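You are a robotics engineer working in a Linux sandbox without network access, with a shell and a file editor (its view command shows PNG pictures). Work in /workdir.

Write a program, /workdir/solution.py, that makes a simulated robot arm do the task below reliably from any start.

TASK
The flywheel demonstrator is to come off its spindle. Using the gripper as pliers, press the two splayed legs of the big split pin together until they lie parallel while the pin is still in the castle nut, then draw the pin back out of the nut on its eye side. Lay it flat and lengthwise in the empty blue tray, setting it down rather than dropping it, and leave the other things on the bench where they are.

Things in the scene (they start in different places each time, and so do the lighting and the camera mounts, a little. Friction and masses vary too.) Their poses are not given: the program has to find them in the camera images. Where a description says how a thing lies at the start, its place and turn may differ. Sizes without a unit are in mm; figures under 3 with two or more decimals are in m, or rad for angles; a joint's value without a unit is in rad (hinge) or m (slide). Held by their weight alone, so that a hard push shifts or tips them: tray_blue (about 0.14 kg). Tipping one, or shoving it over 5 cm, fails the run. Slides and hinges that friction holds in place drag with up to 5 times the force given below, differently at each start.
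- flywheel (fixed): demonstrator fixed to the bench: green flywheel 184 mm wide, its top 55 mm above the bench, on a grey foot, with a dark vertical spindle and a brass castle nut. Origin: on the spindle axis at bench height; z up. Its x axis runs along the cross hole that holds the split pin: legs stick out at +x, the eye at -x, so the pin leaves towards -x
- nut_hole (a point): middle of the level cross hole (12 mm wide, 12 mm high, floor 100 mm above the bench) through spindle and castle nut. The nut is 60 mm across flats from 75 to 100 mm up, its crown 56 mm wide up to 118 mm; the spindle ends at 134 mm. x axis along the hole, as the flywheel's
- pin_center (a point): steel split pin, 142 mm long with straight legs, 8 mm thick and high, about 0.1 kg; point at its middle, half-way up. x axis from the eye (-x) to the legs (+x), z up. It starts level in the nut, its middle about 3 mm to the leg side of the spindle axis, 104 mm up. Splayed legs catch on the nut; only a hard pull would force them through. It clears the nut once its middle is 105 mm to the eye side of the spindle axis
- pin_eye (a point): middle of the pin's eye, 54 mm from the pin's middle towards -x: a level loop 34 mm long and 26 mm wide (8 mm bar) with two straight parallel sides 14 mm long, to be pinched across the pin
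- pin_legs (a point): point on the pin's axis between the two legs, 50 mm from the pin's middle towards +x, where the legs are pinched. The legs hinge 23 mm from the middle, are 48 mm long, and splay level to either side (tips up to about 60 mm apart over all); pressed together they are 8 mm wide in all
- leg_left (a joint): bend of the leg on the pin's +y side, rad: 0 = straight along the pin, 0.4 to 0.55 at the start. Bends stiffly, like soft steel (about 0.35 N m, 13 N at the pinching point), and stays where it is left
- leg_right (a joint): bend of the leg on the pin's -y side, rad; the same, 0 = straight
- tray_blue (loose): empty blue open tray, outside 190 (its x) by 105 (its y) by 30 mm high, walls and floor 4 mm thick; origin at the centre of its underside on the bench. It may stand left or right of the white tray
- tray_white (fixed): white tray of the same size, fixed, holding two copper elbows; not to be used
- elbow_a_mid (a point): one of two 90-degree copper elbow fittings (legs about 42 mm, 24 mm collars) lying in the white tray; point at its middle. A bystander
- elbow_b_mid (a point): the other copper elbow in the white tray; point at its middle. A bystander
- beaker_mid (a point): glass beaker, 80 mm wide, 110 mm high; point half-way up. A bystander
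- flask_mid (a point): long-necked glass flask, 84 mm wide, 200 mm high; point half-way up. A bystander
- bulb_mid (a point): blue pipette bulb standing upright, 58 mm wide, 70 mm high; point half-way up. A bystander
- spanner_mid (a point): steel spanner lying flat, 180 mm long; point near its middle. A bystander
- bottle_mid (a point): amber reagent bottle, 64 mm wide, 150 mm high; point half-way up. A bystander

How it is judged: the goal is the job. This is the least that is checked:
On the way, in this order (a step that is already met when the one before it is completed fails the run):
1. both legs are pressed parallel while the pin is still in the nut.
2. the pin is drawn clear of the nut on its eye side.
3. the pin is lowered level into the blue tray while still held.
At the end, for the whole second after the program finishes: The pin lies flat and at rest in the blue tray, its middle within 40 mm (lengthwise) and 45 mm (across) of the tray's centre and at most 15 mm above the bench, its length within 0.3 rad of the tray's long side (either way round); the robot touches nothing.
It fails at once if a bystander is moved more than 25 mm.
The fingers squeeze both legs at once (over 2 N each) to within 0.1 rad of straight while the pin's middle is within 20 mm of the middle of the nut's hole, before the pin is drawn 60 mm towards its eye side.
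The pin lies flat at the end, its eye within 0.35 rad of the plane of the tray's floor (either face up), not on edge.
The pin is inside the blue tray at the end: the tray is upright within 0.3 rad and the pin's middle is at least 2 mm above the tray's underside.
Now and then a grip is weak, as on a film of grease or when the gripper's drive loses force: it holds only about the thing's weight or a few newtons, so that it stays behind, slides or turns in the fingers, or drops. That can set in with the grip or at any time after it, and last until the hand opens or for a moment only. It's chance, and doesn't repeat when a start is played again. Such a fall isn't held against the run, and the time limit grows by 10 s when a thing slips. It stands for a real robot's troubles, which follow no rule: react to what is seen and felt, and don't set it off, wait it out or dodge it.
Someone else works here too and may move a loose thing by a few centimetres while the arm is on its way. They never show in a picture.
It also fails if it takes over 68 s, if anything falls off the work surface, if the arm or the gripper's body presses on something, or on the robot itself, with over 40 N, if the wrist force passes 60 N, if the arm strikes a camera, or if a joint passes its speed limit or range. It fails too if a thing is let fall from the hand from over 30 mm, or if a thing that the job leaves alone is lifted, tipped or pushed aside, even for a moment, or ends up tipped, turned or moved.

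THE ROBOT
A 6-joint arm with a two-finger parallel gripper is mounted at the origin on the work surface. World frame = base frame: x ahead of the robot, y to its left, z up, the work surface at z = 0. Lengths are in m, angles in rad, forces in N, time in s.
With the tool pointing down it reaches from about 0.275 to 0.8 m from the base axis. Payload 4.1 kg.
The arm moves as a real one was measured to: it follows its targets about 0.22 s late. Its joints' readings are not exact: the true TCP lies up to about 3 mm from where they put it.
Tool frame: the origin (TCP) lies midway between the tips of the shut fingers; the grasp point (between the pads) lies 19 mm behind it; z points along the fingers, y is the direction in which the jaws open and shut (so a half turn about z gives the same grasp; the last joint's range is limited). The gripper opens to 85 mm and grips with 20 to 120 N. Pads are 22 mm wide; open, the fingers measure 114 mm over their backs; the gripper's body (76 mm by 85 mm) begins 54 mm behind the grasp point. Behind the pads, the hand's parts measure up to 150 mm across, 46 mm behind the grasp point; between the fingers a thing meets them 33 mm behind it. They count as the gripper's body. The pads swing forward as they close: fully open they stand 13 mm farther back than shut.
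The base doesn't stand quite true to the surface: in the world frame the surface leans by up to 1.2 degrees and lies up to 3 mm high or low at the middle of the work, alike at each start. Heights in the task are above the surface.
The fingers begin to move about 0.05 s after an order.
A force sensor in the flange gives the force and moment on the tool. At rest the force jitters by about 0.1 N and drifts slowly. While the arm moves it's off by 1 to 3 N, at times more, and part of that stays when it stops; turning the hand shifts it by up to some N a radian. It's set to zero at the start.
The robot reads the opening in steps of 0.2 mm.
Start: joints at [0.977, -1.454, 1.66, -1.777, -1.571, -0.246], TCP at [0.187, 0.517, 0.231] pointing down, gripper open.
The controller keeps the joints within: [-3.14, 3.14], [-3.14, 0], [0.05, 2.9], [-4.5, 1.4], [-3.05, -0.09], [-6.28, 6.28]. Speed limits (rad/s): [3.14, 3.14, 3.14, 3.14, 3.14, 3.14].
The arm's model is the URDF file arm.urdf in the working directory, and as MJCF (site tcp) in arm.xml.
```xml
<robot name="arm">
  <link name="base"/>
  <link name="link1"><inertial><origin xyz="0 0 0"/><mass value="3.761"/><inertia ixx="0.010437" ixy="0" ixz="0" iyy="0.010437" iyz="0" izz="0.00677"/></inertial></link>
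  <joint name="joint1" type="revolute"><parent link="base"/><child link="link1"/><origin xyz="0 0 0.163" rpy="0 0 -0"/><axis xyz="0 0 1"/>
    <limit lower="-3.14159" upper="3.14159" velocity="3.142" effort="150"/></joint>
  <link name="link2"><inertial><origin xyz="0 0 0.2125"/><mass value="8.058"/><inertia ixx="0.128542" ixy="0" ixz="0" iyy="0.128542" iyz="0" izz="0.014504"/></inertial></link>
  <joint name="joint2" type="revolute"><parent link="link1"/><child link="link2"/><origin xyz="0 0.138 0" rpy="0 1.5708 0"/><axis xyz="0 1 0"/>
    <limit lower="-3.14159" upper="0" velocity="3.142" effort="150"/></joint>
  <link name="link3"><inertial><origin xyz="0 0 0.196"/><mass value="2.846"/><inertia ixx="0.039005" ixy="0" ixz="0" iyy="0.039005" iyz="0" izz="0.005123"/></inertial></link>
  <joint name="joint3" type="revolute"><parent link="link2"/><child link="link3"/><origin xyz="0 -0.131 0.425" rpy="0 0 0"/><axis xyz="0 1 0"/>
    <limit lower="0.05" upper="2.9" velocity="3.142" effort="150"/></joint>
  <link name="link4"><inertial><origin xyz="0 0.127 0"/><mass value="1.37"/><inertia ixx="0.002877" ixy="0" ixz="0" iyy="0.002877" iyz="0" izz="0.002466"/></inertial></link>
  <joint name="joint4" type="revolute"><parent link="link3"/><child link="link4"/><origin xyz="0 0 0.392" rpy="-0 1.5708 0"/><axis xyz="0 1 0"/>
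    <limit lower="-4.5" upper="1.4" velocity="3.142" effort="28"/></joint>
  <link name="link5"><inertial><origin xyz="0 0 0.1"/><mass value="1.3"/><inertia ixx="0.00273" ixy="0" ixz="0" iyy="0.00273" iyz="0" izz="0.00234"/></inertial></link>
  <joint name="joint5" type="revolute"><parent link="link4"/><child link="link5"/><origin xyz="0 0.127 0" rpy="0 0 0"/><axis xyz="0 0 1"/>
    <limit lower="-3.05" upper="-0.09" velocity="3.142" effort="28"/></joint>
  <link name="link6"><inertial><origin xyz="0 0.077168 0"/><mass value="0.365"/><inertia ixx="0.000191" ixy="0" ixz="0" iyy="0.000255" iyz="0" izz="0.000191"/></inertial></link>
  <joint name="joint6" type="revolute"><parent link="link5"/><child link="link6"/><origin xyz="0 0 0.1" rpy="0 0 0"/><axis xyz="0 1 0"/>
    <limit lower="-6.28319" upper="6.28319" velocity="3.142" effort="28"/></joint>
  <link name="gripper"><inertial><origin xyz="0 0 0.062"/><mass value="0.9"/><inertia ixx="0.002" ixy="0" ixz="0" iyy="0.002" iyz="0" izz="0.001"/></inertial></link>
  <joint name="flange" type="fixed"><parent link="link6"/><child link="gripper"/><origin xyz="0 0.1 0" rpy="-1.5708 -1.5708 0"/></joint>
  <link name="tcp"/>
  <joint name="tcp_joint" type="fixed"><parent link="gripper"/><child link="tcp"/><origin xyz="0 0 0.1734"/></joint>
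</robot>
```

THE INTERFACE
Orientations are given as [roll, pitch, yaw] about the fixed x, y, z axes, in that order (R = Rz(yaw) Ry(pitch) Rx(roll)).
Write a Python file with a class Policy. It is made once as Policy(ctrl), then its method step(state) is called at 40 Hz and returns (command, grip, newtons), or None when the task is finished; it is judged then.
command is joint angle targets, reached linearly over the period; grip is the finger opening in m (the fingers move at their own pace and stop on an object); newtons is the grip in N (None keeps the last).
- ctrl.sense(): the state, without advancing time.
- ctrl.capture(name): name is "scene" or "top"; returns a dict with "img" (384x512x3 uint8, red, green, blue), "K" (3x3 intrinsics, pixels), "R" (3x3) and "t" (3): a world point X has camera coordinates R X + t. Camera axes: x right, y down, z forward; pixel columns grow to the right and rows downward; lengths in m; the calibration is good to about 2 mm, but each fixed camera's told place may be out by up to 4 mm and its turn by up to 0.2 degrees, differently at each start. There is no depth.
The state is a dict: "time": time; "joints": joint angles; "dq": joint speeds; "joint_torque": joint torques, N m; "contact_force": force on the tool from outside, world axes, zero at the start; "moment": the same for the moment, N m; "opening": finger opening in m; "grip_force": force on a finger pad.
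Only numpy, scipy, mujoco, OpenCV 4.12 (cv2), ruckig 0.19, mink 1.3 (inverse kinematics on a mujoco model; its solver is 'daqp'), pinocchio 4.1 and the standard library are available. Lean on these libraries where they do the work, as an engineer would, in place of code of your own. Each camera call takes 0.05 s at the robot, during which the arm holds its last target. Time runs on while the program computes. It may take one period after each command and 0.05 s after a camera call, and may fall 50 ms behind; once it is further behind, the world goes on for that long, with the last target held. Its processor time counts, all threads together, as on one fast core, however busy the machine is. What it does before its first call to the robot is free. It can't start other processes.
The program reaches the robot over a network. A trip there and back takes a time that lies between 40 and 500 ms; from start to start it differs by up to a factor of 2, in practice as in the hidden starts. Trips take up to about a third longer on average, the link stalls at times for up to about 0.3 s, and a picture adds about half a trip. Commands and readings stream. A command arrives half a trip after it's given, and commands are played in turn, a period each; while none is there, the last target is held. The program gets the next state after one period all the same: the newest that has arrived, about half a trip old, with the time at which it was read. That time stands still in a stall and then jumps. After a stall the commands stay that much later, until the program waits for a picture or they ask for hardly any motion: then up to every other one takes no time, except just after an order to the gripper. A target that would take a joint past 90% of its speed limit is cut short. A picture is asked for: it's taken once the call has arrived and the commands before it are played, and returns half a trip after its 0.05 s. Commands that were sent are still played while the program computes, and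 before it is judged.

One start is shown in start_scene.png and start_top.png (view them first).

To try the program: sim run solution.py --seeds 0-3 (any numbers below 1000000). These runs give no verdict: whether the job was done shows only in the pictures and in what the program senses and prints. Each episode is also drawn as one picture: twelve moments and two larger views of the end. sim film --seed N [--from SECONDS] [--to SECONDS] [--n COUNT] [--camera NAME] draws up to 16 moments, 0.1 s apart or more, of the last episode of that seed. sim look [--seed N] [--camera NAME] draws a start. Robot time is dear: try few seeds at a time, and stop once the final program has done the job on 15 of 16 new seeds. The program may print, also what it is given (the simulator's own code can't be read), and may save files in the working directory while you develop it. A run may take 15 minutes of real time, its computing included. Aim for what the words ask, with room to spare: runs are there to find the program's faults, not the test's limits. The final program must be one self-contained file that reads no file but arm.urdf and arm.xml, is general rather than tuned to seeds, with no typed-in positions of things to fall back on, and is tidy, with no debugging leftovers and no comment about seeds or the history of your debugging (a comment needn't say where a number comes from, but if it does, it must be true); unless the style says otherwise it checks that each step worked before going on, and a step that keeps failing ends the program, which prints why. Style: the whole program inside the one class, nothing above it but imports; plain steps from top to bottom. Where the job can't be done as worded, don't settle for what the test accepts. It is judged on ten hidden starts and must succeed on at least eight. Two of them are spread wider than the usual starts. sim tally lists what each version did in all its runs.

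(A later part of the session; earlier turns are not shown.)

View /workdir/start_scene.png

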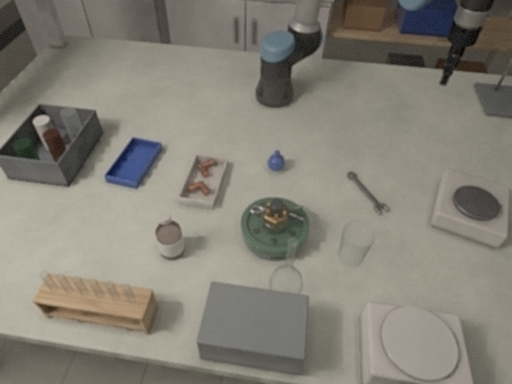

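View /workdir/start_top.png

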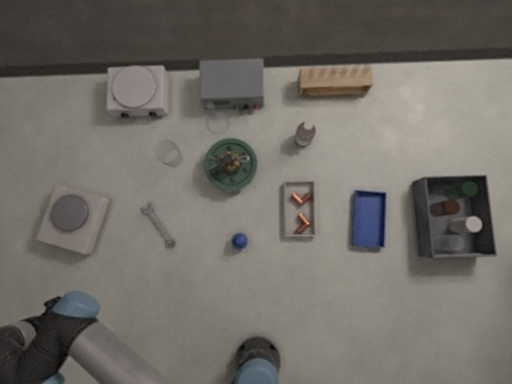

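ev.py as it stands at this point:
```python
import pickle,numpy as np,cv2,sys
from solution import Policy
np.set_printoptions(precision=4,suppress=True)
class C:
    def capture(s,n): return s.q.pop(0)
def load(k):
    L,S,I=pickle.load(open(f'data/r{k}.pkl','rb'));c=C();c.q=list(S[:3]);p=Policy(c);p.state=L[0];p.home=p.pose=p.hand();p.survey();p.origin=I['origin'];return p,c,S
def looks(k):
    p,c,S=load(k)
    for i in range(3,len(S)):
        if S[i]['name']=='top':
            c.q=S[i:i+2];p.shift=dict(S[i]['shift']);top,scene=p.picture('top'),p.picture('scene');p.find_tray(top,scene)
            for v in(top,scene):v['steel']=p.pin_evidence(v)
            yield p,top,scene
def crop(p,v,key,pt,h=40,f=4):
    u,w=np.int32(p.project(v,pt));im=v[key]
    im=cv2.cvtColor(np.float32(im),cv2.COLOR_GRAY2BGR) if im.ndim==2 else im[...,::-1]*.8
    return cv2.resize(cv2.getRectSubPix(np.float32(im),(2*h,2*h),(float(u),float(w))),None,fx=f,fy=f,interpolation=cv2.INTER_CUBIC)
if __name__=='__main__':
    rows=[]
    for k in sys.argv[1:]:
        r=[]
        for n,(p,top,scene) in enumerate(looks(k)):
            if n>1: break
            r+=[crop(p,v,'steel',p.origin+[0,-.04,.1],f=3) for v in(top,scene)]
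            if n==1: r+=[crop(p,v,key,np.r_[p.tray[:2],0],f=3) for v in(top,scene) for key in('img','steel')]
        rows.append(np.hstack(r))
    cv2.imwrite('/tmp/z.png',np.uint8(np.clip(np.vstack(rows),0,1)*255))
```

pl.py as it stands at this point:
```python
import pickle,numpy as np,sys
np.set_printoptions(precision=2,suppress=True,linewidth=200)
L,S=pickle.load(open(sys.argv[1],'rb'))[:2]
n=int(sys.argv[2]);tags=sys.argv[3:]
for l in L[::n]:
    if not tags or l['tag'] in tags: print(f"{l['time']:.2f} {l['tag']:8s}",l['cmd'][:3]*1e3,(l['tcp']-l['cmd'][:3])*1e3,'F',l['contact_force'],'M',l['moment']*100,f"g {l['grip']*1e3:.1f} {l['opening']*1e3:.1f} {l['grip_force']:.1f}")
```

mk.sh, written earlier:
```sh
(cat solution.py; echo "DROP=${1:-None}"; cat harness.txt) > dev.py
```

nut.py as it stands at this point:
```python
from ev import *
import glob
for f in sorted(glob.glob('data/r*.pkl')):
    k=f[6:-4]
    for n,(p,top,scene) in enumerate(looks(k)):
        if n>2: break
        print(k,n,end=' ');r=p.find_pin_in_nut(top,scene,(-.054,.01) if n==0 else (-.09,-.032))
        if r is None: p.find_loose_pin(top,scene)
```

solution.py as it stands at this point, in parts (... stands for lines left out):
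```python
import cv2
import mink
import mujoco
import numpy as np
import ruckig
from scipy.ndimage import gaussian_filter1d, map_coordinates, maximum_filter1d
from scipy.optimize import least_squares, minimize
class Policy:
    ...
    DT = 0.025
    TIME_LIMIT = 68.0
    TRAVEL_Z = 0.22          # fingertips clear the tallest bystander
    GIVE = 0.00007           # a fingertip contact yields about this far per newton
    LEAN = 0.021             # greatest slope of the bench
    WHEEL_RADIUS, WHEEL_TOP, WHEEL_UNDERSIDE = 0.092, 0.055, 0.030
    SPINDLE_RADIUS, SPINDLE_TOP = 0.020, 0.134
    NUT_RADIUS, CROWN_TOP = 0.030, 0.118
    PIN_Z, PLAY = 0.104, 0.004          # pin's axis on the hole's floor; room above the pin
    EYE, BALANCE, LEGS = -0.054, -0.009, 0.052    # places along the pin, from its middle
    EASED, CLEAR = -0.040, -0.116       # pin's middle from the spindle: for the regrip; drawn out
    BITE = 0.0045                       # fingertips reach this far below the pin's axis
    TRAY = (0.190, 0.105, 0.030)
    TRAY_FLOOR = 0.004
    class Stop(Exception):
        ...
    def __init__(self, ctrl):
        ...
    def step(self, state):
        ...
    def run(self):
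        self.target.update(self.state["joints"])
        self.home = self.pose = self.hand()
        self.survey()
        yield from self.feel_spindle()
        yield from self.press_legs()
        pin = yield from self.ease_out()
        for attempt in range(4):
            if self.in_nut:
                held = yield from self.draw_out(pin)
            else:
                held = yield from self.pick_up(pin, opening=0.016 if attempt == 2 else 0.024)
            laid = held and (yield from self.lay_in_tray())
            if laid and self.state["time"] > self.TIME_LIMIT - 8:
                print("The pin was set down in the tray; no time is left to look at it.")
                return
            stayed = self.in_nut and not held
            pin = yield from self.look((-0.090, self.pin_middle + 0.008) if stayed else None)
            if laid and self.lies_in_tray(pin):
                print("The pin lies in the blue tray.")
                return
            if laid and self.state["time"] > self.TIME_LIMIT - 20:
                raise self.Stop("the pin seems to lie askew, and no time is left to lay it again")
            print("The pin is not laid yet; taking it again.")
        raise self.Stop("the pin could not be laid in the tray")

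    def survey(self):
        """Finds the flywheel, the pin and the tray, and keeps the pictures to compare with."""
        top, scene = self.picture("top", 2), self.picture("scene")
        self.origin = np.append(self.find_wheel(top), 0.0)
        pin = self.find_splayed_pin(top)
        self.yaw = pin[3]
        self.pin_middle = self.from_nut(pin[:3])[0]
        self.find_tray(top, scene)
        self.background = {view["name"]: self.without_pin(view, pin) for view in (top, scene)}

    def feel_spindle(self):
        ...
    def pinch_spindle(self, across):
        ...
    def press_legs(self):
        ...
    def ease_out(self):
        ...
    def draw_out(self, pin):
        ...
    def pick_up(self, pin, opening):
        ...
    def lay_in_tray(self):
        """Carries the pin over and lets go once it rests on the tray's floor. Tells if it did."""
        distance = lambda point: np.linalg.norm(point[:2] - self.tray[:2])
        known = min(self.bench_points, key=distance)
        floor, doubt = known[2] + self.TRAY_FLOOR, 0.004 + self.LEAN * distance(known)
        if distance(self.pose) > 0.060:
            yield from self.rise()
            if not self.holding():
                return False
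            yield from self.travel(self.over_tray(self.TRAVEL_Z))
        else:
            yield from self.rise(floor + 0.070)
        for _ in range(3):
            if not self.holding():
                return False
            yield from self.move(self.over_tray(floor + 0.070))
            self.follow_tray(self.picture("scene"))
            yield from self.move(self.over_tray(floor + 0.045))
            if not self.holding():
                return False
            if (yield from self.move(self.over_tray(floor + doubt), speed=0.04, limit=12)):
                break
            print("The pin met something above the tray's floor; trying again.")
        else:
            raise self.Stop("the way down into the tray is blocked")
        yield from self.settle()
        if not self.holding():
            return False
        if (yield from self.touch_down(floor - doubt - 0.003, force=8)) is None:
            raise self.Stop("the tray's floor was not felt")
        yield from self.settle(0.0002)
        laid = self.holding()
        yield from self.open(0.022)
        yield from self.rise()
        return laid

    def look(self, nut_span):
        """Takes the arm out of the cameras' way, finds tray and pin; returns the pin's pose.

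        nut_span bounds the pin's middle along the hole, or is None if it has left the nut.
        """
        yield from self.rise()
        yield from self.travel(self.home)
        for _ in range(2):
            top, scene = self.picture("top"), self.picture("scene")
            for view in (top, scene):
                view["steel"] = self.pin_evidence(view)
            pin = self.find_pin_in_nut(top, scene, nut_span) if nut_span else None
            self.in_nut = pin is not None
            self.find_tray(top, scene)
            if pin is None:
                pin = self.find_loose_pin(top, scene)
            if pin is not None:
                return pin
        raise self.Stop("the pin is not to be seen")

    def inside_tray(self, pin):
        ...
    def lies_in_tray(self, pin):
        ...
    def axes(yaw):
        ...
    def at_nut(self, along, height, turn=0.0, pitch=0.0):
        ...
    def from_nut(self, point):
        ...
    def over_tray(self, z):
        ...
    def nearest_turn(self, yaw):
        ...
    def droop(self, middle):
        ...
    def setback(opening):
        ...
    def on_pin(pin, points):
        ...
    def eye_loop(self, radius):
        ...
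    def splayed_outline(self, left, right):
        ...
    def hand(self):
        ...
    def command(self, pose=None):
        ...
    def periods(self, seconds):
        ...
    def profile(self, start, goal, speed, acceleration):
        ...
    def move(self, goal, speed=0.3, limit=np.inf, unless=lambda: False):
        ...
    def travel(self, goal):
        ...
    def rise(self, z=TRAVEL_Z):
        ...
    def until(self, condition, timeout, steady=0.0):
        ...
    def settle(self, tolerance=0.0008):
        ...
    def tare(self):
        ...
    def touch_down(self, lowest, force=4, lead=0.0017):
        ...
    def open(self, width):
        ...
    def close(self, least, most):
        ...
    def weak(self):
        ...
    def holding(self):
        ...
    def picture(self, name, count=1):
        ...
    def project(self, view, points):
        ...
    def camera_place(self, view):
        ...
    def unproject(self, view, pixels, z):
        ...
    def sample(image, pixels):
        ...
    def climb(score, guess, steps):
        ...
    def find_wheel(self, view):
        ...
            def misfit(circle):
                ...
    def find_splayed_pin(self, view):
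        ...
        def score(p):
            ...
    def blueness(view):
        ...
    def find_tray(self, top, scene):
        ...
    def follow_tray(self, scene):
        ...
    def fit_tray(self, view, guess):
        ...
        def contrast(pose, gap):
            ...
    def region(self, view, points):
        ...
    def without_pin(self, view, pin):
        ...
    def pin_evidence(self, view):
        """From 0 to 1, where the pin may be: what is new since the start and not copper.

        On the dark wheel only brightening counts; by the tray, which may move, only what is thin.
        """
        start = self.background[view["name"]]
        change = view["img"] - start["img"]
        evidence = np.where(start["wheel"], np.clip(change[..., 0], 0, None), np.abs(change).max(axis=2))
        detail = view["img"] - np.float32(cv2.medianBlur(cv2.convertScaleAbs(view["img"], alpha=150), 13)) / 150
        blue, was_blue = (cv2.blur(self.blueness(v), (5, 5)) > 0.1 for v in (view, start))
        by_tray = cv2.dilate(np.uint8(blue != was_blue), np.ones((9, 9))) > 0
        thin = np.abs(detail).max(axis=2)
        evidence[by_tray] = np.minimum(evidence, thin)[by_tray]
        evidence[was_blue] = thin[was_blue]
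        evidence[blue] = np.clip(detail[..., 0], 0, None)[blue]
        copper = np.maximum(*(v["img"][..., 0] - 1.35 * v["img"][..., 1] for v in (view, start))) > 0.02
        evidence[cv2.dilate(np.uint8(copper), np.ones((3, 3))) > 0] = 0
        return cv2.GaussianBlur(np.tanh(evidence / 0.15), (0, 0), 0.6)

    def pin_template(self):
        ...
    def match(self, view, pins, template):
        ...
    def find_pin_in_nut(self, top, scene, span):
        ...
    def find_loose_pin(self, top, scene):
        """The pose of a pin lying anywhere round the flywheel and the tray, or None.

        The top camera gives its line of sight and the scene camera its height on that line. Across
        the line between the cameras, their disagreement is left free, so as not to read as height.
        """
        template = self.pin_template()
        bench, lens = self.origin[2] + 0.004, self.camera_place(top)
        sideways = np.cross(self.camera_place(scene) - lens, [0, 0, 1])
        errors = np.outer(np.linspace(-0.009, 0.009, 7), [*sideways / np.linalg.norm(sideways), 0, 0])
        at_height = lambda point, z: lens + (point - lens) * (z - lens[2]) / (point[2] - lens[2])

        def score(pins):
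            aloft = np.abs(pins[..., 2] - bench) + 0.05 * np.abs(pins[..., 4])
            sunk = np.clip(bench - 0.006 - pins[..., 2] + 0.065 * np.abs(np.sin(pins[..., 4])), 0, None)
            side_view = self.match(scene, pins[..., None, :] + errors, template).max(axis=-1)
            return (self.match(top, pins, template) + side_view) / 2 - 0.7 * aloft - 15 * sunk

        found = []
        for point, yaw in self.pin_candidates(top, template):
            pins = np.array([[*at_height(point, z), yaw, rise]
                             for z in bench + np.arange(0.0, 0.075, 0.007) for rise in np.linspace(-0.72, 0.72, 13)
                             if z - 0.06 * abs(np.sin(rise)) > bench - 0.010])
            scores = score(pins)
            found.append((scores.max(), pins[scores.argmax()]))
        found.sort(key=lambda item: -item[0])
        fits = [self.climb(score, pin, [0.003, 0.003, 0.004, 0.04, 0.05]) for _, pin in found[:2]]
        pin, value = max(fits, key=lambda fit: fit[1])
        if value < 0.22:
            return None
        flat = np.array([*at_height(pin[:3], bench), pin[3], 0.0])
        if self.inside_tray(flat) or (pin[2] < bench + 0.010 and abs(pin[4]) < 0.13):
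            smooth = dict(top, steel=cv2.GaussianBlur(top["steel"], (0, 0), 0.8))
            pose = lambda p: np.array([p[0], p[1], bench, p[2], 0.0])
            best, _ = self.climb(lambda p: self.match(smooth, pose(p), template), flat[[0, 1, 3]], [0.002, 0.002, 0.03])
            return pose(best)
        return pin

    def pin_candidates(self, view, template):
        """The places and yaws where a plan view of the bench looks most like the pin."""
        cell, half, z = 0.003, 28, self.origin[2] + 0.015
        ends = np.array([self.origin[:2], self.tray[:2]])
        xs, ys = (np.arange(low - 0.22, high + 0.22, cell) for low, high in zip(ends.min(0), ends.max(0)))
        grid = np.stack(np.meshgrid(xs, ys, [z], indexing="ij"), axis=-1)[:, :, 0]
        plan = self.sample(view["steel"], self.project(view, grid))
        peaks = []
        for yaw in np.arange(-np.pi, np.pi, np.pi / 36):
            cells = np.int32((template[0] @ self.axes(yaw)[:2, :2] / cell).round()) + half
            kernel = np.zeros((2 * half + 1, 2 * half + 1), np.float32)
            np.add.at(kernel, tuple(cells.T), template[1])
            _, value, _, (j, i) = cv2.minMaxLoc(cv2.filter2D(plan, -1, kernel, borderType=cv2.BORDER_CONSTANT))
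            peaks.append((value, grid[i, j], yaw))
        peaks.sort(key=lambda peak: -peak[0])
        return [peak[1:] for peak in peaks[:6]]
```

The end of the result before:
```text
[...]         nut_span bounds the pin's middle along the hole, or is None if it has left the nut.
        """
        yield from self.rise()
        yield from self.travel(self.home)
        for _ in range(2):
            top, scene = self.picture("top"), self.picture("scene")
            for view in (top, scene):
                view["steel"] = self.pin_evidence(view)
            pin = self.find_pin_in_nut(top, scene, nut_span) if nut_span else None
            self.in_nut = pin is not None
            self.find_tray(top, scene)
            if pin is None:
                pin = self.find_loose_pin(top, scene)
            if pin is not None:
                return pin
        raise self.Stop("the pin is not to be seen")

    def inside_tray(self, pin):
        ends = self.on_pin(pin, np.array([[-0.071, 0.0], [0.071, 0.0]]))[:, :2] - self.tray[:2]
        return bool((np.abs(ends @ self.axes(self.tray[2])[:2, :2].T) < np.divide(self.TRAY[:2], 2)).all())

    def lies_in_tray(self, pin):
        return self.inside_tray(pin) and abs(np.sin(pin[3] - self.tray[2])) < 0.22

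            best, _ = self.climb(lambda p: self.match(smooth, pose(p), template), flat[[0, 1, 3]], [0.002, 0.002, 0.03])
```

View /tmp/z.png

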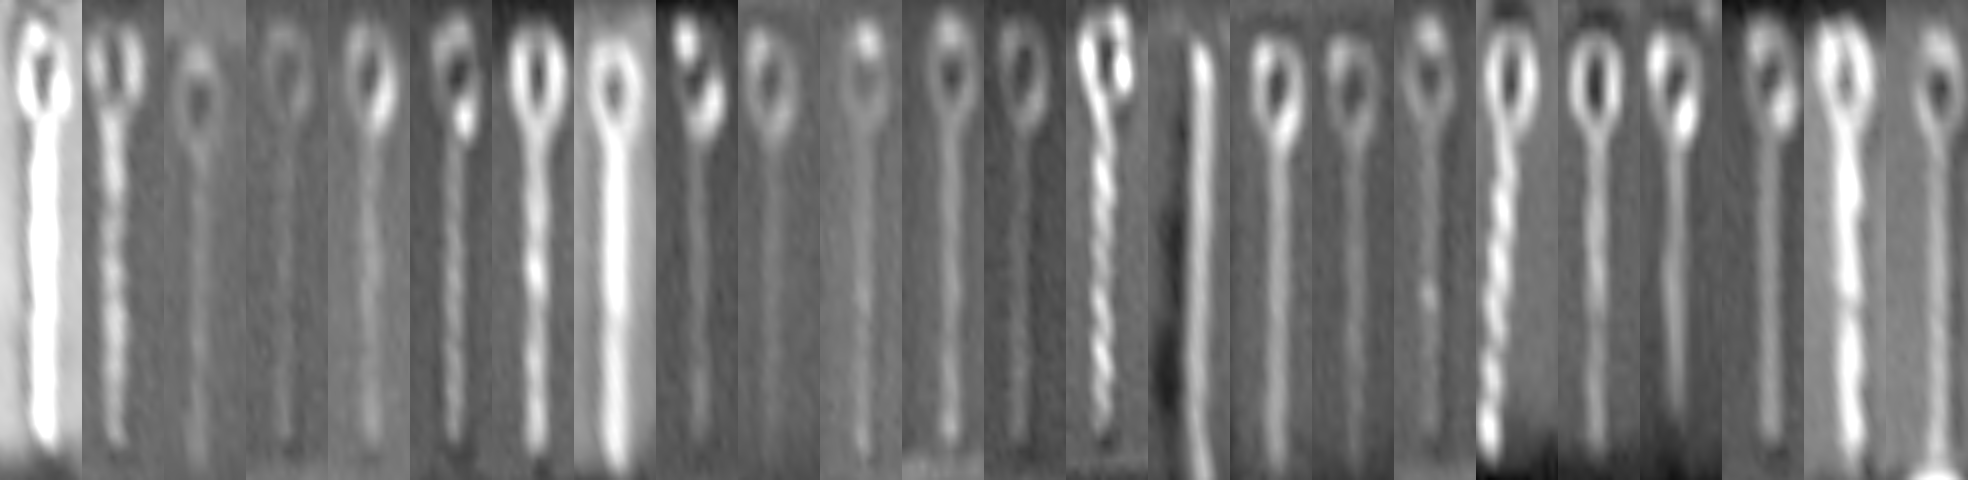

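```bash
cd /workdir; python3 - <<'E'
from ev import *
rows=[]
for k in('1725877','1735022'):
    *_,(p,top,scene)=looks(k);r=p.find_loose_pin(top,scene);print(r,p.tray)
    rows.append(np.hstack([crop(p,v,key,np.r_[p.tray[:2],0],f=6) for v in(top,scene) for key in('img','steel')]))
cv2.imwrite('/tmp/z.png',np.uint8(np.clip(np.vstack(rows),0,1)*255))
E
python3 pl.py data/r1725877.pkl 5 pick_up | tail -8;python3 pl.py data/r1725877.pkl 4 lay_in_tray | tail -50 | cut -c1-150
```

View /tmp/z.png

```text
[ 0.445  -0.4111  0.0035 -3.0569  0.    ] [ 0.4423 -0.4075  0.0242]
[ 0.4595 -0.1619  0.0037 -3.0393  0.    ] [ 0.4685 -0.1558  0.0053]
43.67 pick_up  [ 585.84 -164.74   -0.3 ] [ 0.  -0.   2.5] F [ 0.3  -1.11 -0.72] M [ -9.7  -56.36   1.18] g 24.0 23.9 0.0
43.79 pick_up  [ 585.84 -164.74   -0.44] [0.   0.   1.82] F [ 1.13 -0.99 -0.74] M [-10.22 -55.44  -0.54] g 24.0 23.9 0.0
43.91 pick_up  [ 585.84 -164.74   -0.44] [ 0.01 -0.01  1.07] F [ 0.52 -1.06 -0.44] M [ -9.54 -55.44  -0.66] g 24.0 23.9 0.0
44.04 pick_up  [ 585.84 -164.74   -0.44] [-0.01  0.    0.39] F [ 0.81 -1.41 -0.42] M [-10.27 -56.13   0.14] g 24.0 23.9 0.0
44.17 pick_up  [ 585.84 -164.74   -0.44] [0.   0.01 0.14] F [ 0.63 -1.23 -0.36] M [-10.   -55.98  -0.34] g 15.2 23.9 0.0
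44.29 pick_up  [ 585.84 -164.74   -0.44] [ 0.   -0.    0.05] F [ 0.63 -1.18 -0.38] M [ -9.9  -56.63   0.81] g 6.5 21.9 0.0
44.42 pick_up  [ 585.84 -164.74   -0.44] [-0.    0.01  0.01] F [ 0.54 -1.01 -0.37] M [ -9.18 -54.88   0.49] g 0.0 13.2 0.0
44.54 pick_up  [ 585.84 -164.74   -0.44] [-0.04  0.02  0.01] F [-0.1  -1.2   0.47] M [ -3.23 -31.85  -1.47] g 0.0 7.1 40.9
51.83 lay_in_tray [ 449.38 -406.78    8.42] [-0.03  0.05  1.7 ] F [ 0.85 -1.17 -1.15] M [ 2.04 -3.05  0.85] g 0.0 7.1 40.7
51.92 lay_in_tray [ 449.38 -406.78    7.94] [-0.03  0.06  1.7 ] F [ 0.83 -1.   -1.53] M [ 1.43 -3.18  0.21] g 0.0 7.1 40.7
52.02 lay_in_tray [ 449.38 -406.78    7.48] [-0.03  0.05  1.7 ] F [ 0.96 -0.67 -1.81] M [ 1.35 -3.07  1.04] g 0.0 7.1 40.7
52.12 lay_in_tray [ 449.38 -406.78    7.02] [-0.03  0.06  1.7 ] F [ 0.38 -0.57 -1.17] M [ 0.97 -3.57 -0.79] g 0.0 7.1 40.7
52.23 lay_in_tray [ 449.38 -406.78    6.55] [-0.03  0.05  1.7 ] F [ 0.43 -0.43 -1.16] M [ 2.35 -2.03  0.28] g 0.0 7.1 40.7
52.33 lay_in_tray [ 449.38 -406.78    6.09] [-0.03  0.05  1.7 ] F [ 1.26 -0.73 -0.7 ] M [ 1.85 -2.35 -0.25] g 0.0 7.1 40.7
52.42 lay_in_tray [ 449.38 -406.78    5.61] [-0.03  0.06  1.7 ] F [ 0.87 -0.62 -1.38] M [ 1.66 -2.06 -0.51] g 0.0 7.1 40.7
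52.52 lay_in_tray [ 449.38 -406.78    5.17] [-0.03  0.05  1.7 ] F [ 0.84 -0.92 -1.19] M [ 2.14 -3.09  0.58] g 0.0 7.1 40.7
52.62 lay_in_tray [ 449.38 -406.78    4.69] [-0.04  0.06  1.7 ] F [ 1.   -0.93 -1.13] M [ 0.9  -2.28  0.43] g 0.0 7.1 40.7
52.73 lay_in_tray [ 449.38 -406.78    4.22] [-0.03  0.05  1.7 ] F [ 0.95 -0.84 -0.89] M [ 2.18 -2.63  0.48] g 0.0 7.1 40.7
52.83 lay_in_tray [ 449.38 -406.78    3.76] [-0.03  0.06  1.7 ] F [ 1.18 -0.89 -0.82] M [ 1.88 -1.5   0.4 ] g 0.0 7.1 40.7
52.92 lay_in_tray [ 449.38 -406.78    3.3 ] [-0.03  0.06  1.7 ] F [ 0.85 -0.9  -1.12] M [ 2.01 -2.02  1.11] g 0.0 7.1 40.7
53.02 lay_in_tray [ 449.38 -406.78    2.84] [-0.03  0.05  1.7 ] F [ 0.69 -0.99 -0.74] M [ 1.99 -2.6   1.1 ] g 0.0 7.1 40.7
53.12 lay_in_tray [ 449.38 -406.78    2.37] [-0.03  0.06  1.7 ] F [ 0.85 -0.96 -0.87] M [ 2.3  -1.61  1.93] g 0.0 7.1 40.7
53.23 lay_in_tray [ 449.38 -406.78    1.9 ] [-0.03  0.06  1.7 ] F [ 0.76 -1.11 -0.82] M [ 1.71 -0.62  2.05] g 0.0 7.1 40.7
53.33 lay_in_tray [ 449.38 -406.78    1.44] [-0.03  0.06  1.7 ] F [ 0.94 -0.94 -1.09] M [ 1.95 -1.94  0.94] g 0.0 7.1 40.7
53.42 lay_in_tray [ 449.38 -406.78    0.97] [-0.03  0.06  1.7 ] F [ 0.74 -1.31 -1.25] M [ 1.37 -2.91  1.12] g 0.0 7.1 40.7
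53.52 lay_in_tray [ 449.38 -406.78    0.51] [-0.03  0.05  1.7 ] F [ 0.67 -1.42 -0.61] M [ 1.44 -2.4   0.87] g 0.0 7.1 40.7
53.62 lay_in_tray [ 449.38 -406.78    0.05] [-0.03  0.06  1.7 ] F [ 1.29 -1.44 -0.86] M [ 1.92 -2.31  1.37] g 0.0 7.1 40.7
53.73 lay_in_tray [ 449.38 -406.78   -0.42] [-0.04  0.05  1.7 ] F [ 1.01 -1.01 -1.  ] M [ 1.13 -1.7   1.95] g 0.0 7.1 40.7
53.83 lay_in_tray [ 449.38 -406.78   -0.88] [-0.03  0.06  1.7 ] F [ 1.2  -1.22 -1.02] M [ 2.04 -2.44  1.23] g 0.0 7.1 40.7
53.92 lay_in_tray [ 449.38 -406.78   -1.34] [-0.03  0.05  1.7 ] F [ 0.96 -1.44 -1.04] M [ 2.14 -2.74  1.28] g 0.0 7.1 40.7
54.02 lay_in_tray [ 449.38 -406.78   -1.8 ] [-0.04  0.05  1.7 ] F [ 0.95 -1.43 -1.05] M [ 2.5  -2.28  0.91] g 0.0 7.1 40.7
54.12 lay_in_tray [ 449.38 -406.78   -2.27] [-0.03  0.06  1.7 ] F [ 0.89 -1.14 -0.93] M [ 2.75 -1.8   0.23] g 0.0 7.1 40.7
54.23 lay_in_tray [ 449.38 -406.78   -2.73] [-0.03  0.06  1.7 ] F [ 0.92 -1.09 -0.55] M [ 1.57 -1.75  0.82] g 0.0 7.1 40.7
54.33 lay_in_tray [ 449.38 -406.78   -3.19] [-0.02  0.05  1.7 ] F [ 1.01 -0.88 -1.22] M [ 1.47 -2.5   0.94] g 0.0 7.1 40.7
54.42 lay_in_tray [ 449.38 -406.78   -3.67] [-0.04  0.06  1.7 ] F [ 1.51 -0.54 -0.81] M [ 1.34 -1.88 -0.29] g 0.0 7.1 40.7
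54.52 lay_in_tray [ 449.38 -406.78   -4.12] [-0.03  0.05  1.7 ] F [ 1.26 -0.71 -1.07] M [ 1.93 -2.87  1.12] g 0.0 7.1 40.7
54.62 lay_in_tray [ 449.38 -406.78   -4.59] [-0.03  0.06  1.7 ] F [ 0.88 -0.6  -1.12] M [ 0.75 -2.39  0.38] g 0.0 7.1 40.7
54.73 lay_in_tray [ 449.38 -406.78   -4.82] [ 0.06 -0.07  1.7 ] F [0.31 0.32 5.04] M [36.15 21.    1.54] g 0.0 7.1 43.8
54.83 lay_in_tray [ 449.38 -406.78   -2.22] [ 0.21 -0.27 -1.  ] F [-0.24  0.84  9.74] M [58.75 37.88  1.35] g 0.0 7.1 46.4
54.92 lay_in_tray [ 449.38 -406.78   -2.22] [ 0.36 -0.46 -1.09] F [-0.73  1.48 14.59] M [79.7  52.43  0.35] g 0.0 7.1 48.8
55.02 lay_in_tray [ 449.38 -406.78   -2.22] [ 0.44 -0.57 -1.06] F [-0.18  1.1  13.45] M [61.25 38.15  0.42] g 0.0 7.1 48.3
55.12 lay_in_tray [ 449.38 -406.78   -2.22] [ 0.21 -0.29 -0.83] F [ 1.37 -0.91  0.59] M [-10.37 -11.62  -0.52] g 0.0 7.1 41.9
55.23 lay_in_tray [ 449.38 -406.78   -2.22] [-0.01  0.02 -0.62] F [ 1.59 -1.41 -0.84] M [ 3.31 -1.98  0.09] g 0.0 7.1 40.8
55.33 lay_in_tray [ 449.38 -406.78   -2.22] [-0.02  0.03 -0.33] F [ 1.29 -0.72 -1.05] M [ 1.73 -2.69  0.42] g 0.0 7.1 40.8
55.42 lay_in_tray [ 449.38 -406.78   -2.22] [-0.03  0.05 -0.19] F [ 1.39 -0.55 -0.91] M [ 2.02 -1.62  0.11] g 22.0 7.1 40.8
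55.52 lay_in_tray [ 449.38 -406.78   -2.22] [-0.03  0.05 -0.13] F [ 1.33 -0.93 -0.98] M [ 1.1  -1.86  0.53] g 22.0 7.1 40.8
55.62 lay_in_tray [ 449.38 -406.78   -2.22] [-0.03  0.05 -0.09] F [ 1.4  -1.08 -0.82] M [ 0.29 -1.87  0.69] g 22.0 7.6 20.4
55.73 lay_in_tray [ 449.38 -406.78   -1.97] [-0.   -0.01 -0.26] F [ 1.34 -1.07 -0.46] M [ 1.63 -0.62  0.98] g 22.0 21.1 0.0
55.83 lay_in_tray [ 449.38 -406.78    4.5 ] [ 0.   -0.   -6.73] F [ 1.25 -1.21 -0.2 ] M [ 1.89 -1.08  0.1 ] g 22.0 21.9 0.0
55.92 lay_in_tray [ 449.38 -406.78   24.87] [ -0.    -0.01 -27.09] F [ 1.28 -0.9  -0.11] M [ 0.26 -0.54  0.77] g 22.0 21.9 0.0
55.96 lay_in_tray [ 449.38 -406.78   54.03] [ -0.     0.   -56.23] F [ 1.46 -1.11 -0.41] M [ 1.47 -0.05  1.71] g 22.0 21.9 0.0
56.12 lay_in_tray [ 449.38 -406.78   84.03] [ -0.1    0.12 -81.98] F [ 0.39 -1.22 -0.41] M [ 1.48 -0.38  1.35] g 22.0 21.9 0.0
56.23 lay_in_tray [ 449.38 -406.78  114.03] [   0.05   -0.07 -106.4 ] F [ 0.96 -0.68 -0.86] M [ 0.08 -2.33  0.42] g 22.0 21.9 0.0
56.33 lay_in_tray [ 449.38 -406.78  144.03] [  -0.13    0.15 -128.27] F [ 0.58 -0.75 -1.54] M [ 2.19 -0.84  0.56] g 22.0 21.9 0.0
56.42 lay_in_tray [ 449.38 -406.78  174.03] [   0.06   -0.13 -140.54] F [-0.41  0.07 -1.5 ] M [ 0.9  -1.71  1.6 ] g 22.0 21.9 0.0
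56.52 lay_in_tray [ 449.38 -406.78  201.42] [   0.4    -0.59 -143.55] F [-0.02 -0.53  0.03] M [ 1.16 -1.34  0.52] g 22.0 21.9 0.0
56.62 lay_in_tray [ 449.38 -406.78  216.9 ] [   0.65   -0.93 -131.46] F [ 1.18 -1.66  0.4 ] M [ 0.91 -1.46  1.21] g 22.0 21.9 0.0
56.73 lay_in_tray [ 449.38 -406.78  219.99] [   0.81   -1.15 -105.57] F [-0.22 -0.5  -0.64] M [ 0.88 -0.09  1.03] g 22.0 21.9 0.0
```

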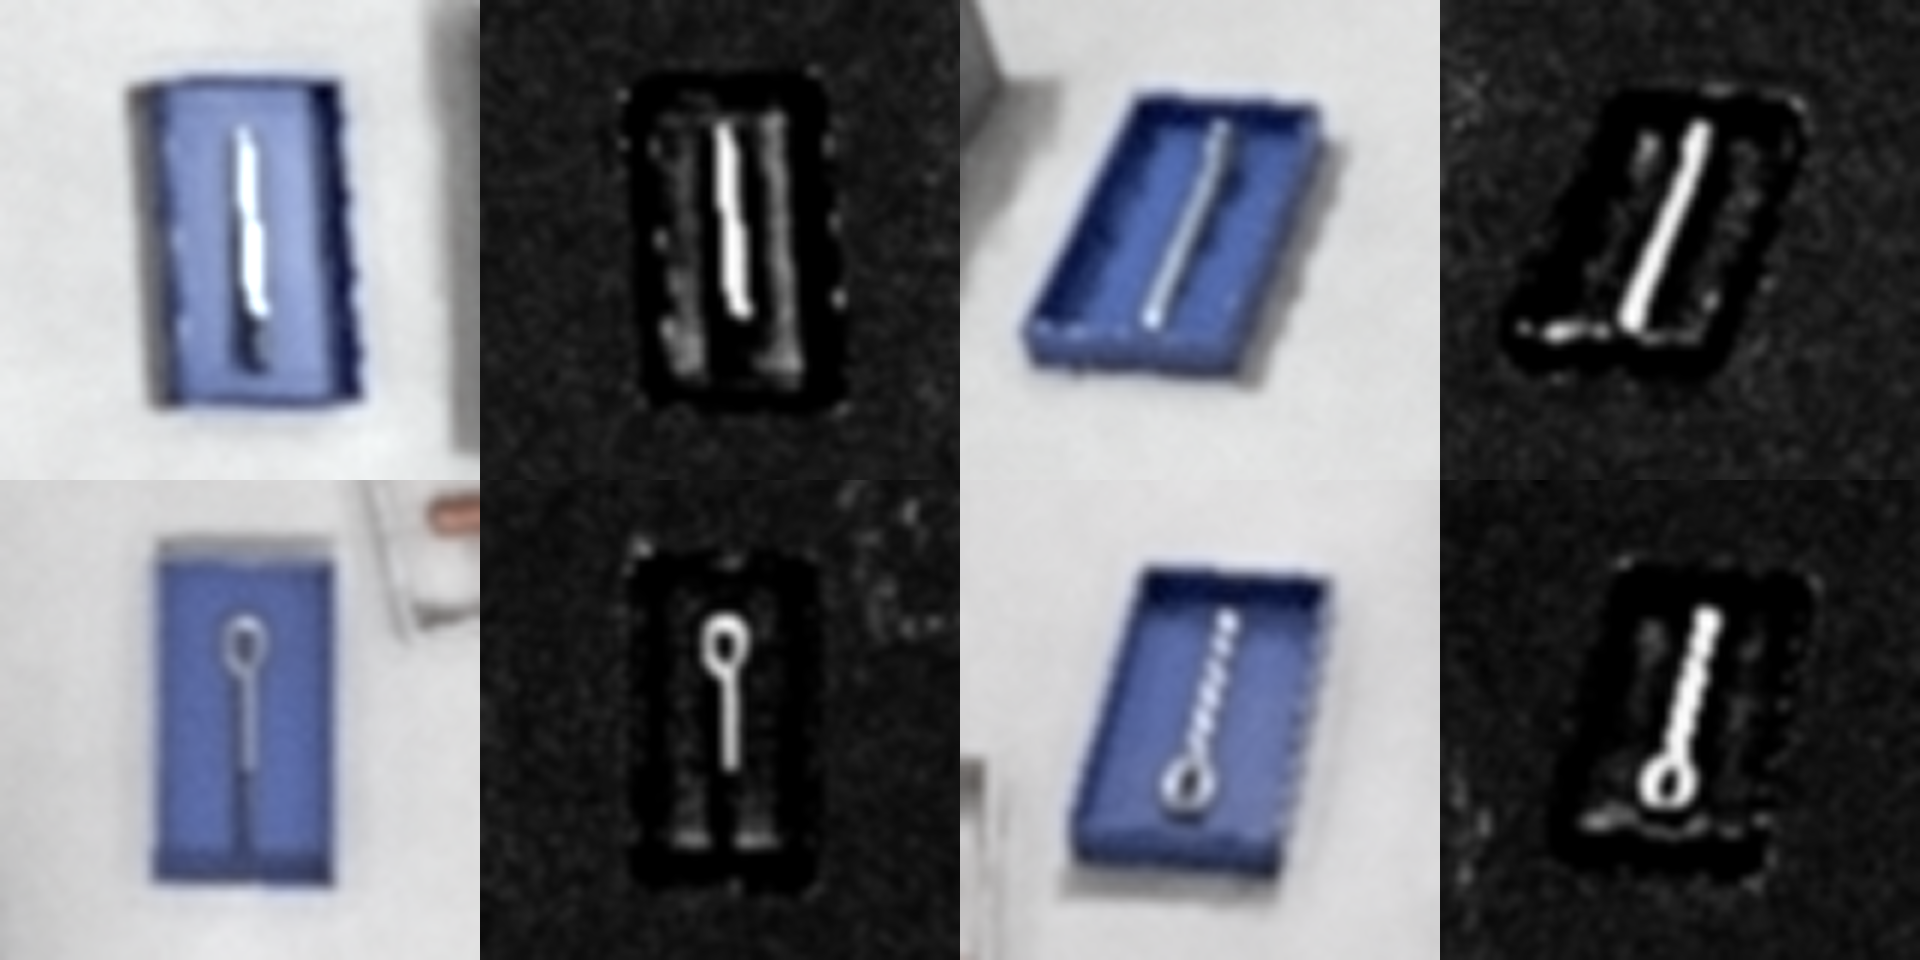

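```bash
cd /workdir; python3 - <<'E'
s=open('solution.py').read()
def rep(a,b):
    global s
    assert s.count(a)==1,(a,s.count(a)); s=s.replace(a,b)
def block(a,b,new):
    global s
    i=s.index(a);j=s.index(b,i);s=s[:i]+new+s[j:]
block("        for attempt in range(4):","    def survey",'''        for attempt in range(4):
            if self.in_nut:
                held = yield from self.draw_out(pin)
            else:
                held = yield from self.pick_up(pin, opening=0.016 if attempt == 2 else 0.024)
            laid = held and (yield from self.lay_in_tray())
            if laid and not self.in_nut and not self.eye_flat:
                yield from self.tip_flat(self.pose[:2] + self.held_middle * self.axes(self.pose[3])[0, :2])
            yield from self.rise()
            if laid and self.time_left() < 8:
                print("The pin was set down in the tray; no time is left to look at it.")
                return
            stayed = self.in_nut and not held
            pin = yield from self.look((-0.090, self.pin_middle + 0.008) if stayed else None)
            if laid and self.lies_in_tray(pin) and not self.eye_flat and self.time_left() > 16:
                yield from self.travel(self.over_tray(self.TRAVEL_Z))
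                yield from self.tip_flat(pin[:2])
                pin = yield from self.look(None)
            if laid and self.lies_in_tray(pin):
                print("The pin lies in the blue tray" + ("." if self.eye_flat else ", but may be on edge."))
                return
            if laid and self.time_left() < 21:
                raise self.Stop("the pin seems to lie askew, and no time is left to lay it again")
            print("The pin is not laid yet; taking it again.")
        raise self.Stop("the pin could not be laid in the tray")

    def time_left(self):
        return self.TIME_LIMIT - self.state["time"]

''')
rep('''        if (yield from self.touch_down(floor - doubt - 0.003, force=8)) is None:
''','''        self.floor = yield from self.touch_down(floor - doubt - 0.003, force=8)
        if self.floor is None:
''')
rep('''        yield from self.open(0.022)
        yield from self.rise()
        return laid
''','''        yield from self.open(0.022)
        return laid

    def tip_flat(self, middle):
        """Brushes across both ends of the laid pin: that fells an upright eye and misses a flat one."""
        yaw = self.nearest_turn(self.tray[2])
        along, across = self.axes(yaw)[:2, :2]
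        pose = lambda end, side, z: np.append(middle + end * self.EYE * along + side * across, [z, yaw, 0.0])
        over, brush = self.floor + 0.036, self.floor + 0.016
        yield from self.rise(over)
        yield from self.move(pose(1, -0.019, over))
        self.grip = 0.0
        yield from self.settle(0.002)
        for end, side in ((1, -0.019), (1, 0.019), (-1, 0.019), (-1, -0.019)):
            if not (yield from self.move(pose(end, side, brush), speed=0.1, limit=10)):
                break
''')
rep('''            if pin is not None:
                return pin
        raise''','''            if pin is not None:
                self.eye_flat = pin[4] == 0 and self.eye_width(top, scene, pin) > 0.35
                return pin
        raise''')
rep('''    def pin_candidates(''','''    def eye_width(self, top, scene, pin):
        """From 0 to 1, how plainly both sides of the eye show; they don't if it stands on edge."""
        sides = self.on_pin(pin, np.array([[self.EYE + x, y] for y in (-0.010, 0.010) for x in (-0.005, 0, 0.005)]))
        return max(self.sample(view["steel"], self.project(view, sides)).reshape(2, 3).mean(axis=1).min()
                   for view in (top, scene))

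    def pin_candidates(''')
block('        detail = view["img"] - np.float32','        copper =','''        fine = lambda image: image - np.float32(cv2.medianBlur(cv2.convertScaleAbs(image, alpha=150), 13)) / 150
        detail, blueness = fine(view["img"]), self.blueness(view)
        thin = np.abs(detail).max(axis=2)
        blue, was_blue = (cv2.blur(image, (5, 5)) > 0.1 for image in (blueness, self.blueness(start)))
        by_tray = cv2.dilate(np.uint8(blue != was_blue), np.ones((9, 9))) > 0
        evidence[by_tray] = np.minimum(evidence, thin)[by_tray]
        evidence[was_blue] = thin[was_blue]
        evidence[blue] = np.maximum(detail[..., 0], -fine(blueness)).clip(0)[blue]
''')
rep('''            best, _ = self.climb(lambda p: self.match(smooth, pose(p), template), flat[[0, 1, 3]], [0.002, 0.002, 0.03])
''','''            best, _ = self.climb(lambda p: self.match(smooth, pose(p), template),
                                 flat[[0, 1, 3]], [0.002, 0.002, 0.03])
''')
open('solution.py','w').write(s)
E
python3 - <<'E'
from ev import *
import glob
for f in sorted(glob.glob('data/r*.pkl')):
    k=f[6:-4]
    for n,(p,top,scene) in enumerate(looks(k)):
        if n==0 or n>3 or p.find_pin_in_nut(top,scene,(-.09,-.032)) is not None: continue
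        r=p.find_loose_pin(top,scene)
        print(k,n,r,p.lies_in_tray(r),[round(float(p.eye_width(v,v,r)),2) for v in(top,scene)])
E
```

```text
1694772 1 [ 0.559  -0.4026  0.0041  3.0718  0.    ] True [0.76, 0.62]
1697946 1 [ 0.5867 -0.3837  0.0017 -0.1343  0.    ] True [0.83, 0.66]
1698444 2 [ 0.4173 -0.3716  0.0014 -3.0424  0.    ] True [0.66, 0.22]
1701471 1 [ 0.5918 -0.1922  0.0029 -0.0083  0.    ] True [0.75, 0.45]
1705729 1 [ 0.4396 -0.0866  0.0039  0.0538  0.    ] True [0.71, 0.54]
1711386 1 [ 0.5617 -0.2473  0.0024  0.0362  0.    ] True [0.91, 0.45]
1711594 1 [ 0.5396 -0.3197  0.0023  0.1024  0.    ] True [0.65, 0.88]
1712138 1 [ 0.3664 -0.4133  0.0017  3.0063  0.    ] True [0.61, 0.76]
1713555 1 [ 0.4835 -0.2578  0.0028  0.0845  0.    ] True [0.9, 0.58]
1714355 2 [ 0.4983 -0.3114  0.0033 -3.1778  0.    ] True [0.89, 0.36]
1719938 1 [ 0.5636 -0.1516  0.003   0.004   0.    ] True [0.76, 0.35]
1720140 1 [ 0.5431 -0.2079  0.002   0.1008  0.    ] True [0.83, 0.3]
1722205 1 [ 0.6508 -0.2873  0.0024 -0.0512  0.    ] True [0.8, 0.58]
1722948 1 [ 0.6805 -0.1855  0.0026  0.1588  0.    ] True [0.71, 0.7]
1722948 2 [ 0.6816 -0.1853  0.0026  0.0785  0.    ] True [0.67, 0.81]
1725877 1 [ 0.5792 -0.1635  0.0179  2.9684  0.3195] False [0.55, 0.72]
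1725877 2 [ 0.4682 -0.4002  0.039   0.0209 -0.0587] False [0.07, 0.16]
1728695 2 [ 0.5202 -0.0662  0.0114  1.7627  0.1584] False [0.73, 0.59]
1728695 3 [ 0.5203 -0.0668  0.0089  1.774   0.182 ] False [0.74, 0.81]
1730004 1 [ 0.5687 -0.0451  0.0038  3.017   0.    ] True [0.91, 0.65]
1731409 1 [ 0.52   -0.16    0.0028  3.1439  0.    ] True [0.88, 0.63]
1731409 2 [ 0.5199 -0.16    0.0028  3.1435  0.    ] True [0.89, 0.59]
1731409 3 [ 0.5198 -0.1598  0.0028  3.147   0.    ] True [0.88, 0.61]
1734060 1 [ 0.5732 -0.2869  0.002   0.0587  0.    ] True [0.77, 0.47]
1735022 1 [ 0.4603 -0.1603  0.0037 -3.0685  0.    ] True [0.64, 0.73]
1737199 1 [ 0.6385 -0.1644  0.004  -3.0609  0.    ] True [0.64, 0.87]
1745456 1 [ 0.4118 -0.081   0.0036 -3.0436  0.    ] True [0.94, 0.6]
1745462 1 [ 0.5417 -0.3463  0.0039 -0.0618  0.    ] True [0.89, 0.5]
1751839 1 [ 0.4178 -0.412   0.0031 -0.0332  0.    ] True [0.71, 0.89]
1755715 1 [ 0.595  -0.0079  0.0039  0.6412  0.    ] False [0.91, 0.49]
1755715 2 [ 0.5535 -0.3409  0.0039  0.0392  0.    ] True [0.81, 0.24]
```

```bash
cd /workdir; python3 - <<'E'
s=open('solution.py').read()
i=s.index("        flat = np.array([*at_height");j=s.index("    def eye_width")
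s=s[:i]+'''        smooth = dict(top, steel=cv2.GaussianBlur(top["steel"], (0, 0), 0.8))
        lying = lambda p: np.array([p[0], p[1], bench, p[2], 0.0])
        flat = lying(self.climb(lambda p: self.match(smooth, lying(p), template),
                                [*at_height(pin[:3], bench)[:2], pin[3]], [0.004, 0.004, 0.03])[0])
        low = pin[2] < bench + 0.010 and abs(pin[4]) < 0.13
        return flat if low or self.inside_tray(flat) else pin

'''+s[j:]
open('solution.py','w').write(s)
h=open('harness.txt').read()
h=h.replace("lay_in_tray look'","lay_in_tray look tip_flat'").replace('x=f"nut {s.in_nut}','x=f"eye {s.eye_flat} nut {s.in_nut}')
open('harness.txt','w').write(h)
E
python3 - <<'E'
from ev import *
*_,(p,top,scene)=looks('1725877');r=p.find_loose_pin(top,scene);print(r,p.lies_in_tray(r),p.eye_width(top,scene,r))
E
cp data/r1725877.pkl data/edge.pkl; sh mk.sh "[1.3]"; sim run dev.py --seeds 19 | cut -c1-200;  sh mk.sh "[0.6,1.0,1.3,1.5]"; sim run dev.py --seeds 28-31 | cut -c1-200
```

```text
[ 0.4682 -0.4002  0.039   0.0209 -0.0587] False 0.1614895
seed 19: ran (62.09 s, 1.95 s of it while the program computed)
  peaks (forces smoothed over 0.04 s; joint_speed as a share of its limit): {'wrist_N': 24.94, 'joint_speed': 0.69}
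  printed:
    12.9 feel_spindle F19 None origin [ 0.5529  0.1618 -0.0005] yaw 1.169 shift [-3.6802 -5.2596 -0.479 ] start -0.0015
    17.2 press_legs F19 None 
    23.4 look F4 [0.5357 0.1214 0.1024 1.1686 0.08  ] eye False nut True [-44.     0.   102.88] tray [ 0.4422 -0.4073  0.0265] sshift [ 4.6011 -1.9571 -0.479 ] intray [107.4435 525.9589] ID 1725877
    29.7 draw_out F4 True  gripF [20, 40]
    TEST DROP 31.0 [ 0.5124  0.016   0.2195  1.0854 -0.0002]
    31.7 lay_in_tray F5 False tray [ 0.4422 -0.4073  0.0265] zmin 0.1010 gripF [0, 30, 40]
    34.1 look F5 [ 0.6176 -0.108   0.0035 -0.6708  0.    ] eye True nut False [-223.0239 -165.1078    4.    ] tray [ 0.4422 -0.4073  0.025 ] sshift [ 4.6011 -1.9571 -0.479 ] intray [182.8134 294.7624]
    The pin is not laid yet; taking it again.
    46.5 pick_up F28 True 
    55.9 lay_in_tray F15 True tray [ 0.4398 -0.4099  0.0637] zmin -0.0027 gripF [40]
    59.4 look F5 [ 0.4408 -0.4102  0.0035  0.048   0.    ] eye True nut False [-570.3271 -120.6714    4.    ] tray [ 0.4422 -0.4072  0.029 ] sshift [ 4.6011 -1.9571 -0.479 ] intray [-1.51   -2.9807] I
    The pin lies in the blue tray.
    ID 1725877
seed 19 drawn, picture: /workdir/pics/film_50_19.png
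1 run
seed 28: ran (64.32 s, 2.22 s of it while the program computed)
  peaks (forces smoothed over 0.04 s; joint_speed as a share of its limit): {'wrist_N': 23.9, 'joint_speed': 0.62}
  printed:
    13.2 feel_spindle F16 None origin [0.6049 0.258  0.0008] yaw 1.596 shift [ 1.9815 -5.7857  0.7553] start 0.0025
    17.6 press_legs F15 None 
    24.0 look F4 [0.606  0.215  0.1037 1.5961 0.08  ] eye False nut True [-43.     0.   102.96] tray [ 0.5562 -0.3931  0.0415] sshift [1.9994 0.0505 0.7553] intray [ 74.944  605.5023] ID 1756322
    30.5 draw_out F4 True  gripF [20, 40]
    TEST DROP 31.8417 [ 0.6141  0.1135  0.2193  1.5347 -0.0002]
    32.8 lay_in_tray F3 False tray [ 0.5562 -0.3931  0.0415] zmin 0.1022 gripF [0, 30, 40]
    35.1 look F5 [ 0.6764 -0.0449  0.0048  1.1474  0.    ] eye True nut False [-304.648   -63.8858    4.    ] tray [ 0.5562 -0.393   0.0401] sshift [1.9994 0.0505 0.7553] intray [134.0377 342.9664] ID
    The pin is not laid yet; taking it again.
    47.8 pick_up F27 True 
    58.0 lay_in_tray F15 True tray [ 0.5561 -0.3941  0.0517] zmin -0.0021 gripF [40]
    61.3 look F5 [ 0.5627 -0.3983  0.0048  0.0458  0.    ] eye True nut False [-655.0955   58.7777    4.    ] tray [ 0.5561 -0.3932  0.0382] sshift [1.9994 0.0505 0.7553] intray [ 6.3751 -5.4355] ID 1
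    The pin lies in the blue tray.
    ID 1756322
seed 29: stopped at 78.00 s: out of time (78.0 s, 2.01 s of it while the program computed)
  peaks (forces smoothed over 0.04 s; joint_speed as a share of its limit): {'wrist_N': 26.04, 'joint_speed': 0.62}
  printed:
    16.6 feel_spindle F19 None origin [0.62   0.2164 0.0004] yaw 1.350 shift [-0.301  -0.397   0.3873] start 0.0028
    21.1 press_legs F10 None 
    26.2 look F4 [0.6194 0.2135 0.1044 1.3503 0.    ] eye True nut True [ -3.   0. 104.] tray [ 0.6273 -0.3213  0.0908] sshift [-1.9516  0.4373  0.3873] intray [ 40.5755 533.3003] ID 1744462
    The pin stayed behind; drawing it again.
    34.5 look F4 [0.6113 0.1774 0.1036 1.3503 0.08  ] eye False nut True [-40.    0.  103.2] tray [ 0.6273 -0.3213  0.0899] sshift [-4.879   1.0933  0.3873] intray [ 28.8007 498.1508] ID 1744462
    41.4 draw_out F3 True  gripF [20, 40]
    TEST DROP 42.6833 [ 0.6012  0.0738  0.2193  1.2787 -0.0001]
    43.4 lay_in_tray F7 False tray [ 0.6273 -0.3213  0.0899] zmin 0.1018 gripF [0, 40]
    45.6 look F10 [ 0.6667 -0.078   0.0044  0.3505  0.    ] eye True nut False [-277.1324 -109.9371    4.    ] tray [ 0.6274 -0.3213  0.0908] sshift [-4.879   1.0933  0.3873] intray [ 61.242  238.7274
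    The pin is not laid yet; taking it again.
    58.5 pick_up F28 True 
    59.5 lay_in_tray F7 False tray [ 0.6274 -0.3213  0.0908] zmin -0.0017 gripF [0, 10, 30, 40]
    61.4 look F9 [ 0.6666 -0.0791  0.0044  0.3579  0.    ] eye True nut False [-278.1545 -110.0348    4.    ] tray [ 0.6273 -0.3214  0.0916] sshift [-4.879   1.0933  0.3873] intray [ 61.2676 237.7313]
    The pin is not laid yet; taking it again.
    ID 1744462
    73.9 pick_up F26 True 
seed 30: ran (64.18 s, 1.31 s of it while the program computed)
  peaks (forces smoothed over 0.04 s; joint_speed as a share of its limit): {'wrist_N': 41.06, 'joint_speed': 0.68}
  printed:
    15.8 feel_spindle F21 None origin [ 0.5163  0.0818 -0.0016] yaw 1.647 shift [ 1.5162 -0.1139 -1.5766] start 0.0011
    20.7 press_legs F14 None 
    27.4 look F5 [0.5196 0.0379 0.1013 1.6465 0.08  ] eye False nut True [-44.    -0.   102.88] tray [ 0.4176 -0.4031  3.1154] sshift [-1.9943 -0.1513 -1.5766] intray [ -90.3828 -443.5967] ID 1720698
    34.3 draw_out F4 True  gripF [30, 40]
    TEST DROP 35.6167 [ 0.5265 -0.0525  0.2191  1.6876 -0.0001]
    36.6 lay_in_tray F4 False tray [ 0.4176 -0.4031  3.1154] zmin 0.0998 gripF [0, 10, 40]
    39.0 look F7 [ 0.4885 -0.1214  0.0024  2.3853  0.    ] eye True nut False [-200.5581   43.059     4.    ] tray [ 0.4177 -0.4032  3.1175] sshift [-1.9943 -0.1513 -1.5766] intray [ -64.0215 -283.339
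    The pin is not laid yet; taking it again.
    52.1 pick_up F44 True 
    61.6 lay_in_tray F16 True tray [ 0.4169 -0.4043  3.1404] zmin -0.0027 gripF [40]
    The pin was set down in the tray; no time is left to look at it.
    ID 1720698
seed 31: ran (72.92 s, 2.19 s of it while the program computed)
  peaks (forces smoothed over 0.04 s; joint_speed as a share of its limit): {'wrist_N': 18.51, 'joint_speed': 0.71}; upsets: ['tray_blue was moved 18 mm at 33.5 s']
  printed:
    14.1 feel_spindle F18 None origin [ 0.5728  0.1094 -0.0009] yaw 1.552 shift [-8.1674 -1.2811 -0.9379] start 0.0019
    18.3 press_legs F22 None 
    24.8 look F5 [0.572  0.0644 0.1019 1.5525 0.08  ] eye False nut True [-45.   -0.  102.8] tray [ 0.6055 -0.3112  3.0668] sshift [ 0.9998 -0.0183 -0.9379] intray [  61.4413 -372.0657] ID 1708766
    31.4 draw_out F4 True  gripF [10, 40]
    TEST DROP 32.7 [ 0.5782 -0.034   0.2196  1.6621 -0.0002]
    33.6 lay_in_tray F5 False tray [ 0.6055 -0.3112  3.0668] zmin 0.1004 gripF [0, 40]
    35.8 look F7 [ 0.7339 -0.1148  0.0031 -0.923   0.    ] eye True nut False [-221.195  -165.1399    4.    ] tray [ 0.6059 -0.293   3.0653] sshift [ 0.9998 -0.0183 -0.9379] intray [-114.0472 -187.378
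    The pin is not laid yet; taking it again.
    47.6 pick_up F21 True 
    48.7 lay_in_tray F5 False tray [ 0.6059 -0.293   3.0653] zmin -0.0017 gripF [0, 10, 30, 40]
    50.6 look F4 [ 0.7305 -0.1141  0.0031  2.217   0.    ] eye True nut False [-220.5384 -161.7017    4.    ] tray [ 0.6061 -0.2931  3.0647] sshift [ 0.9998 -0.0183 -0.9379] intray [-110.2703 -187.995
    The pin is not laid yet; taking it again.
    62.0 pick_up F21 True 
    ID 1708766
    70.4 lay_in_tray F15 True tray [ 0.6068 -0.2919  3.0551] zmin -0.0015 gripF [40]
    The pin was set down in the tray; no time is left to look at it.
    ID 1708766
seed 28 drawn, picture: /workdir/pics/film_54_28.png
seed 29 drawn, picture: /workdir/pics/film_54_29.png
seed 30 drawn, picture: /workdir/pics/film_54_30.png
seed 31 drawn, picture: /workdir/pics/film_54_31.png
4 run
```

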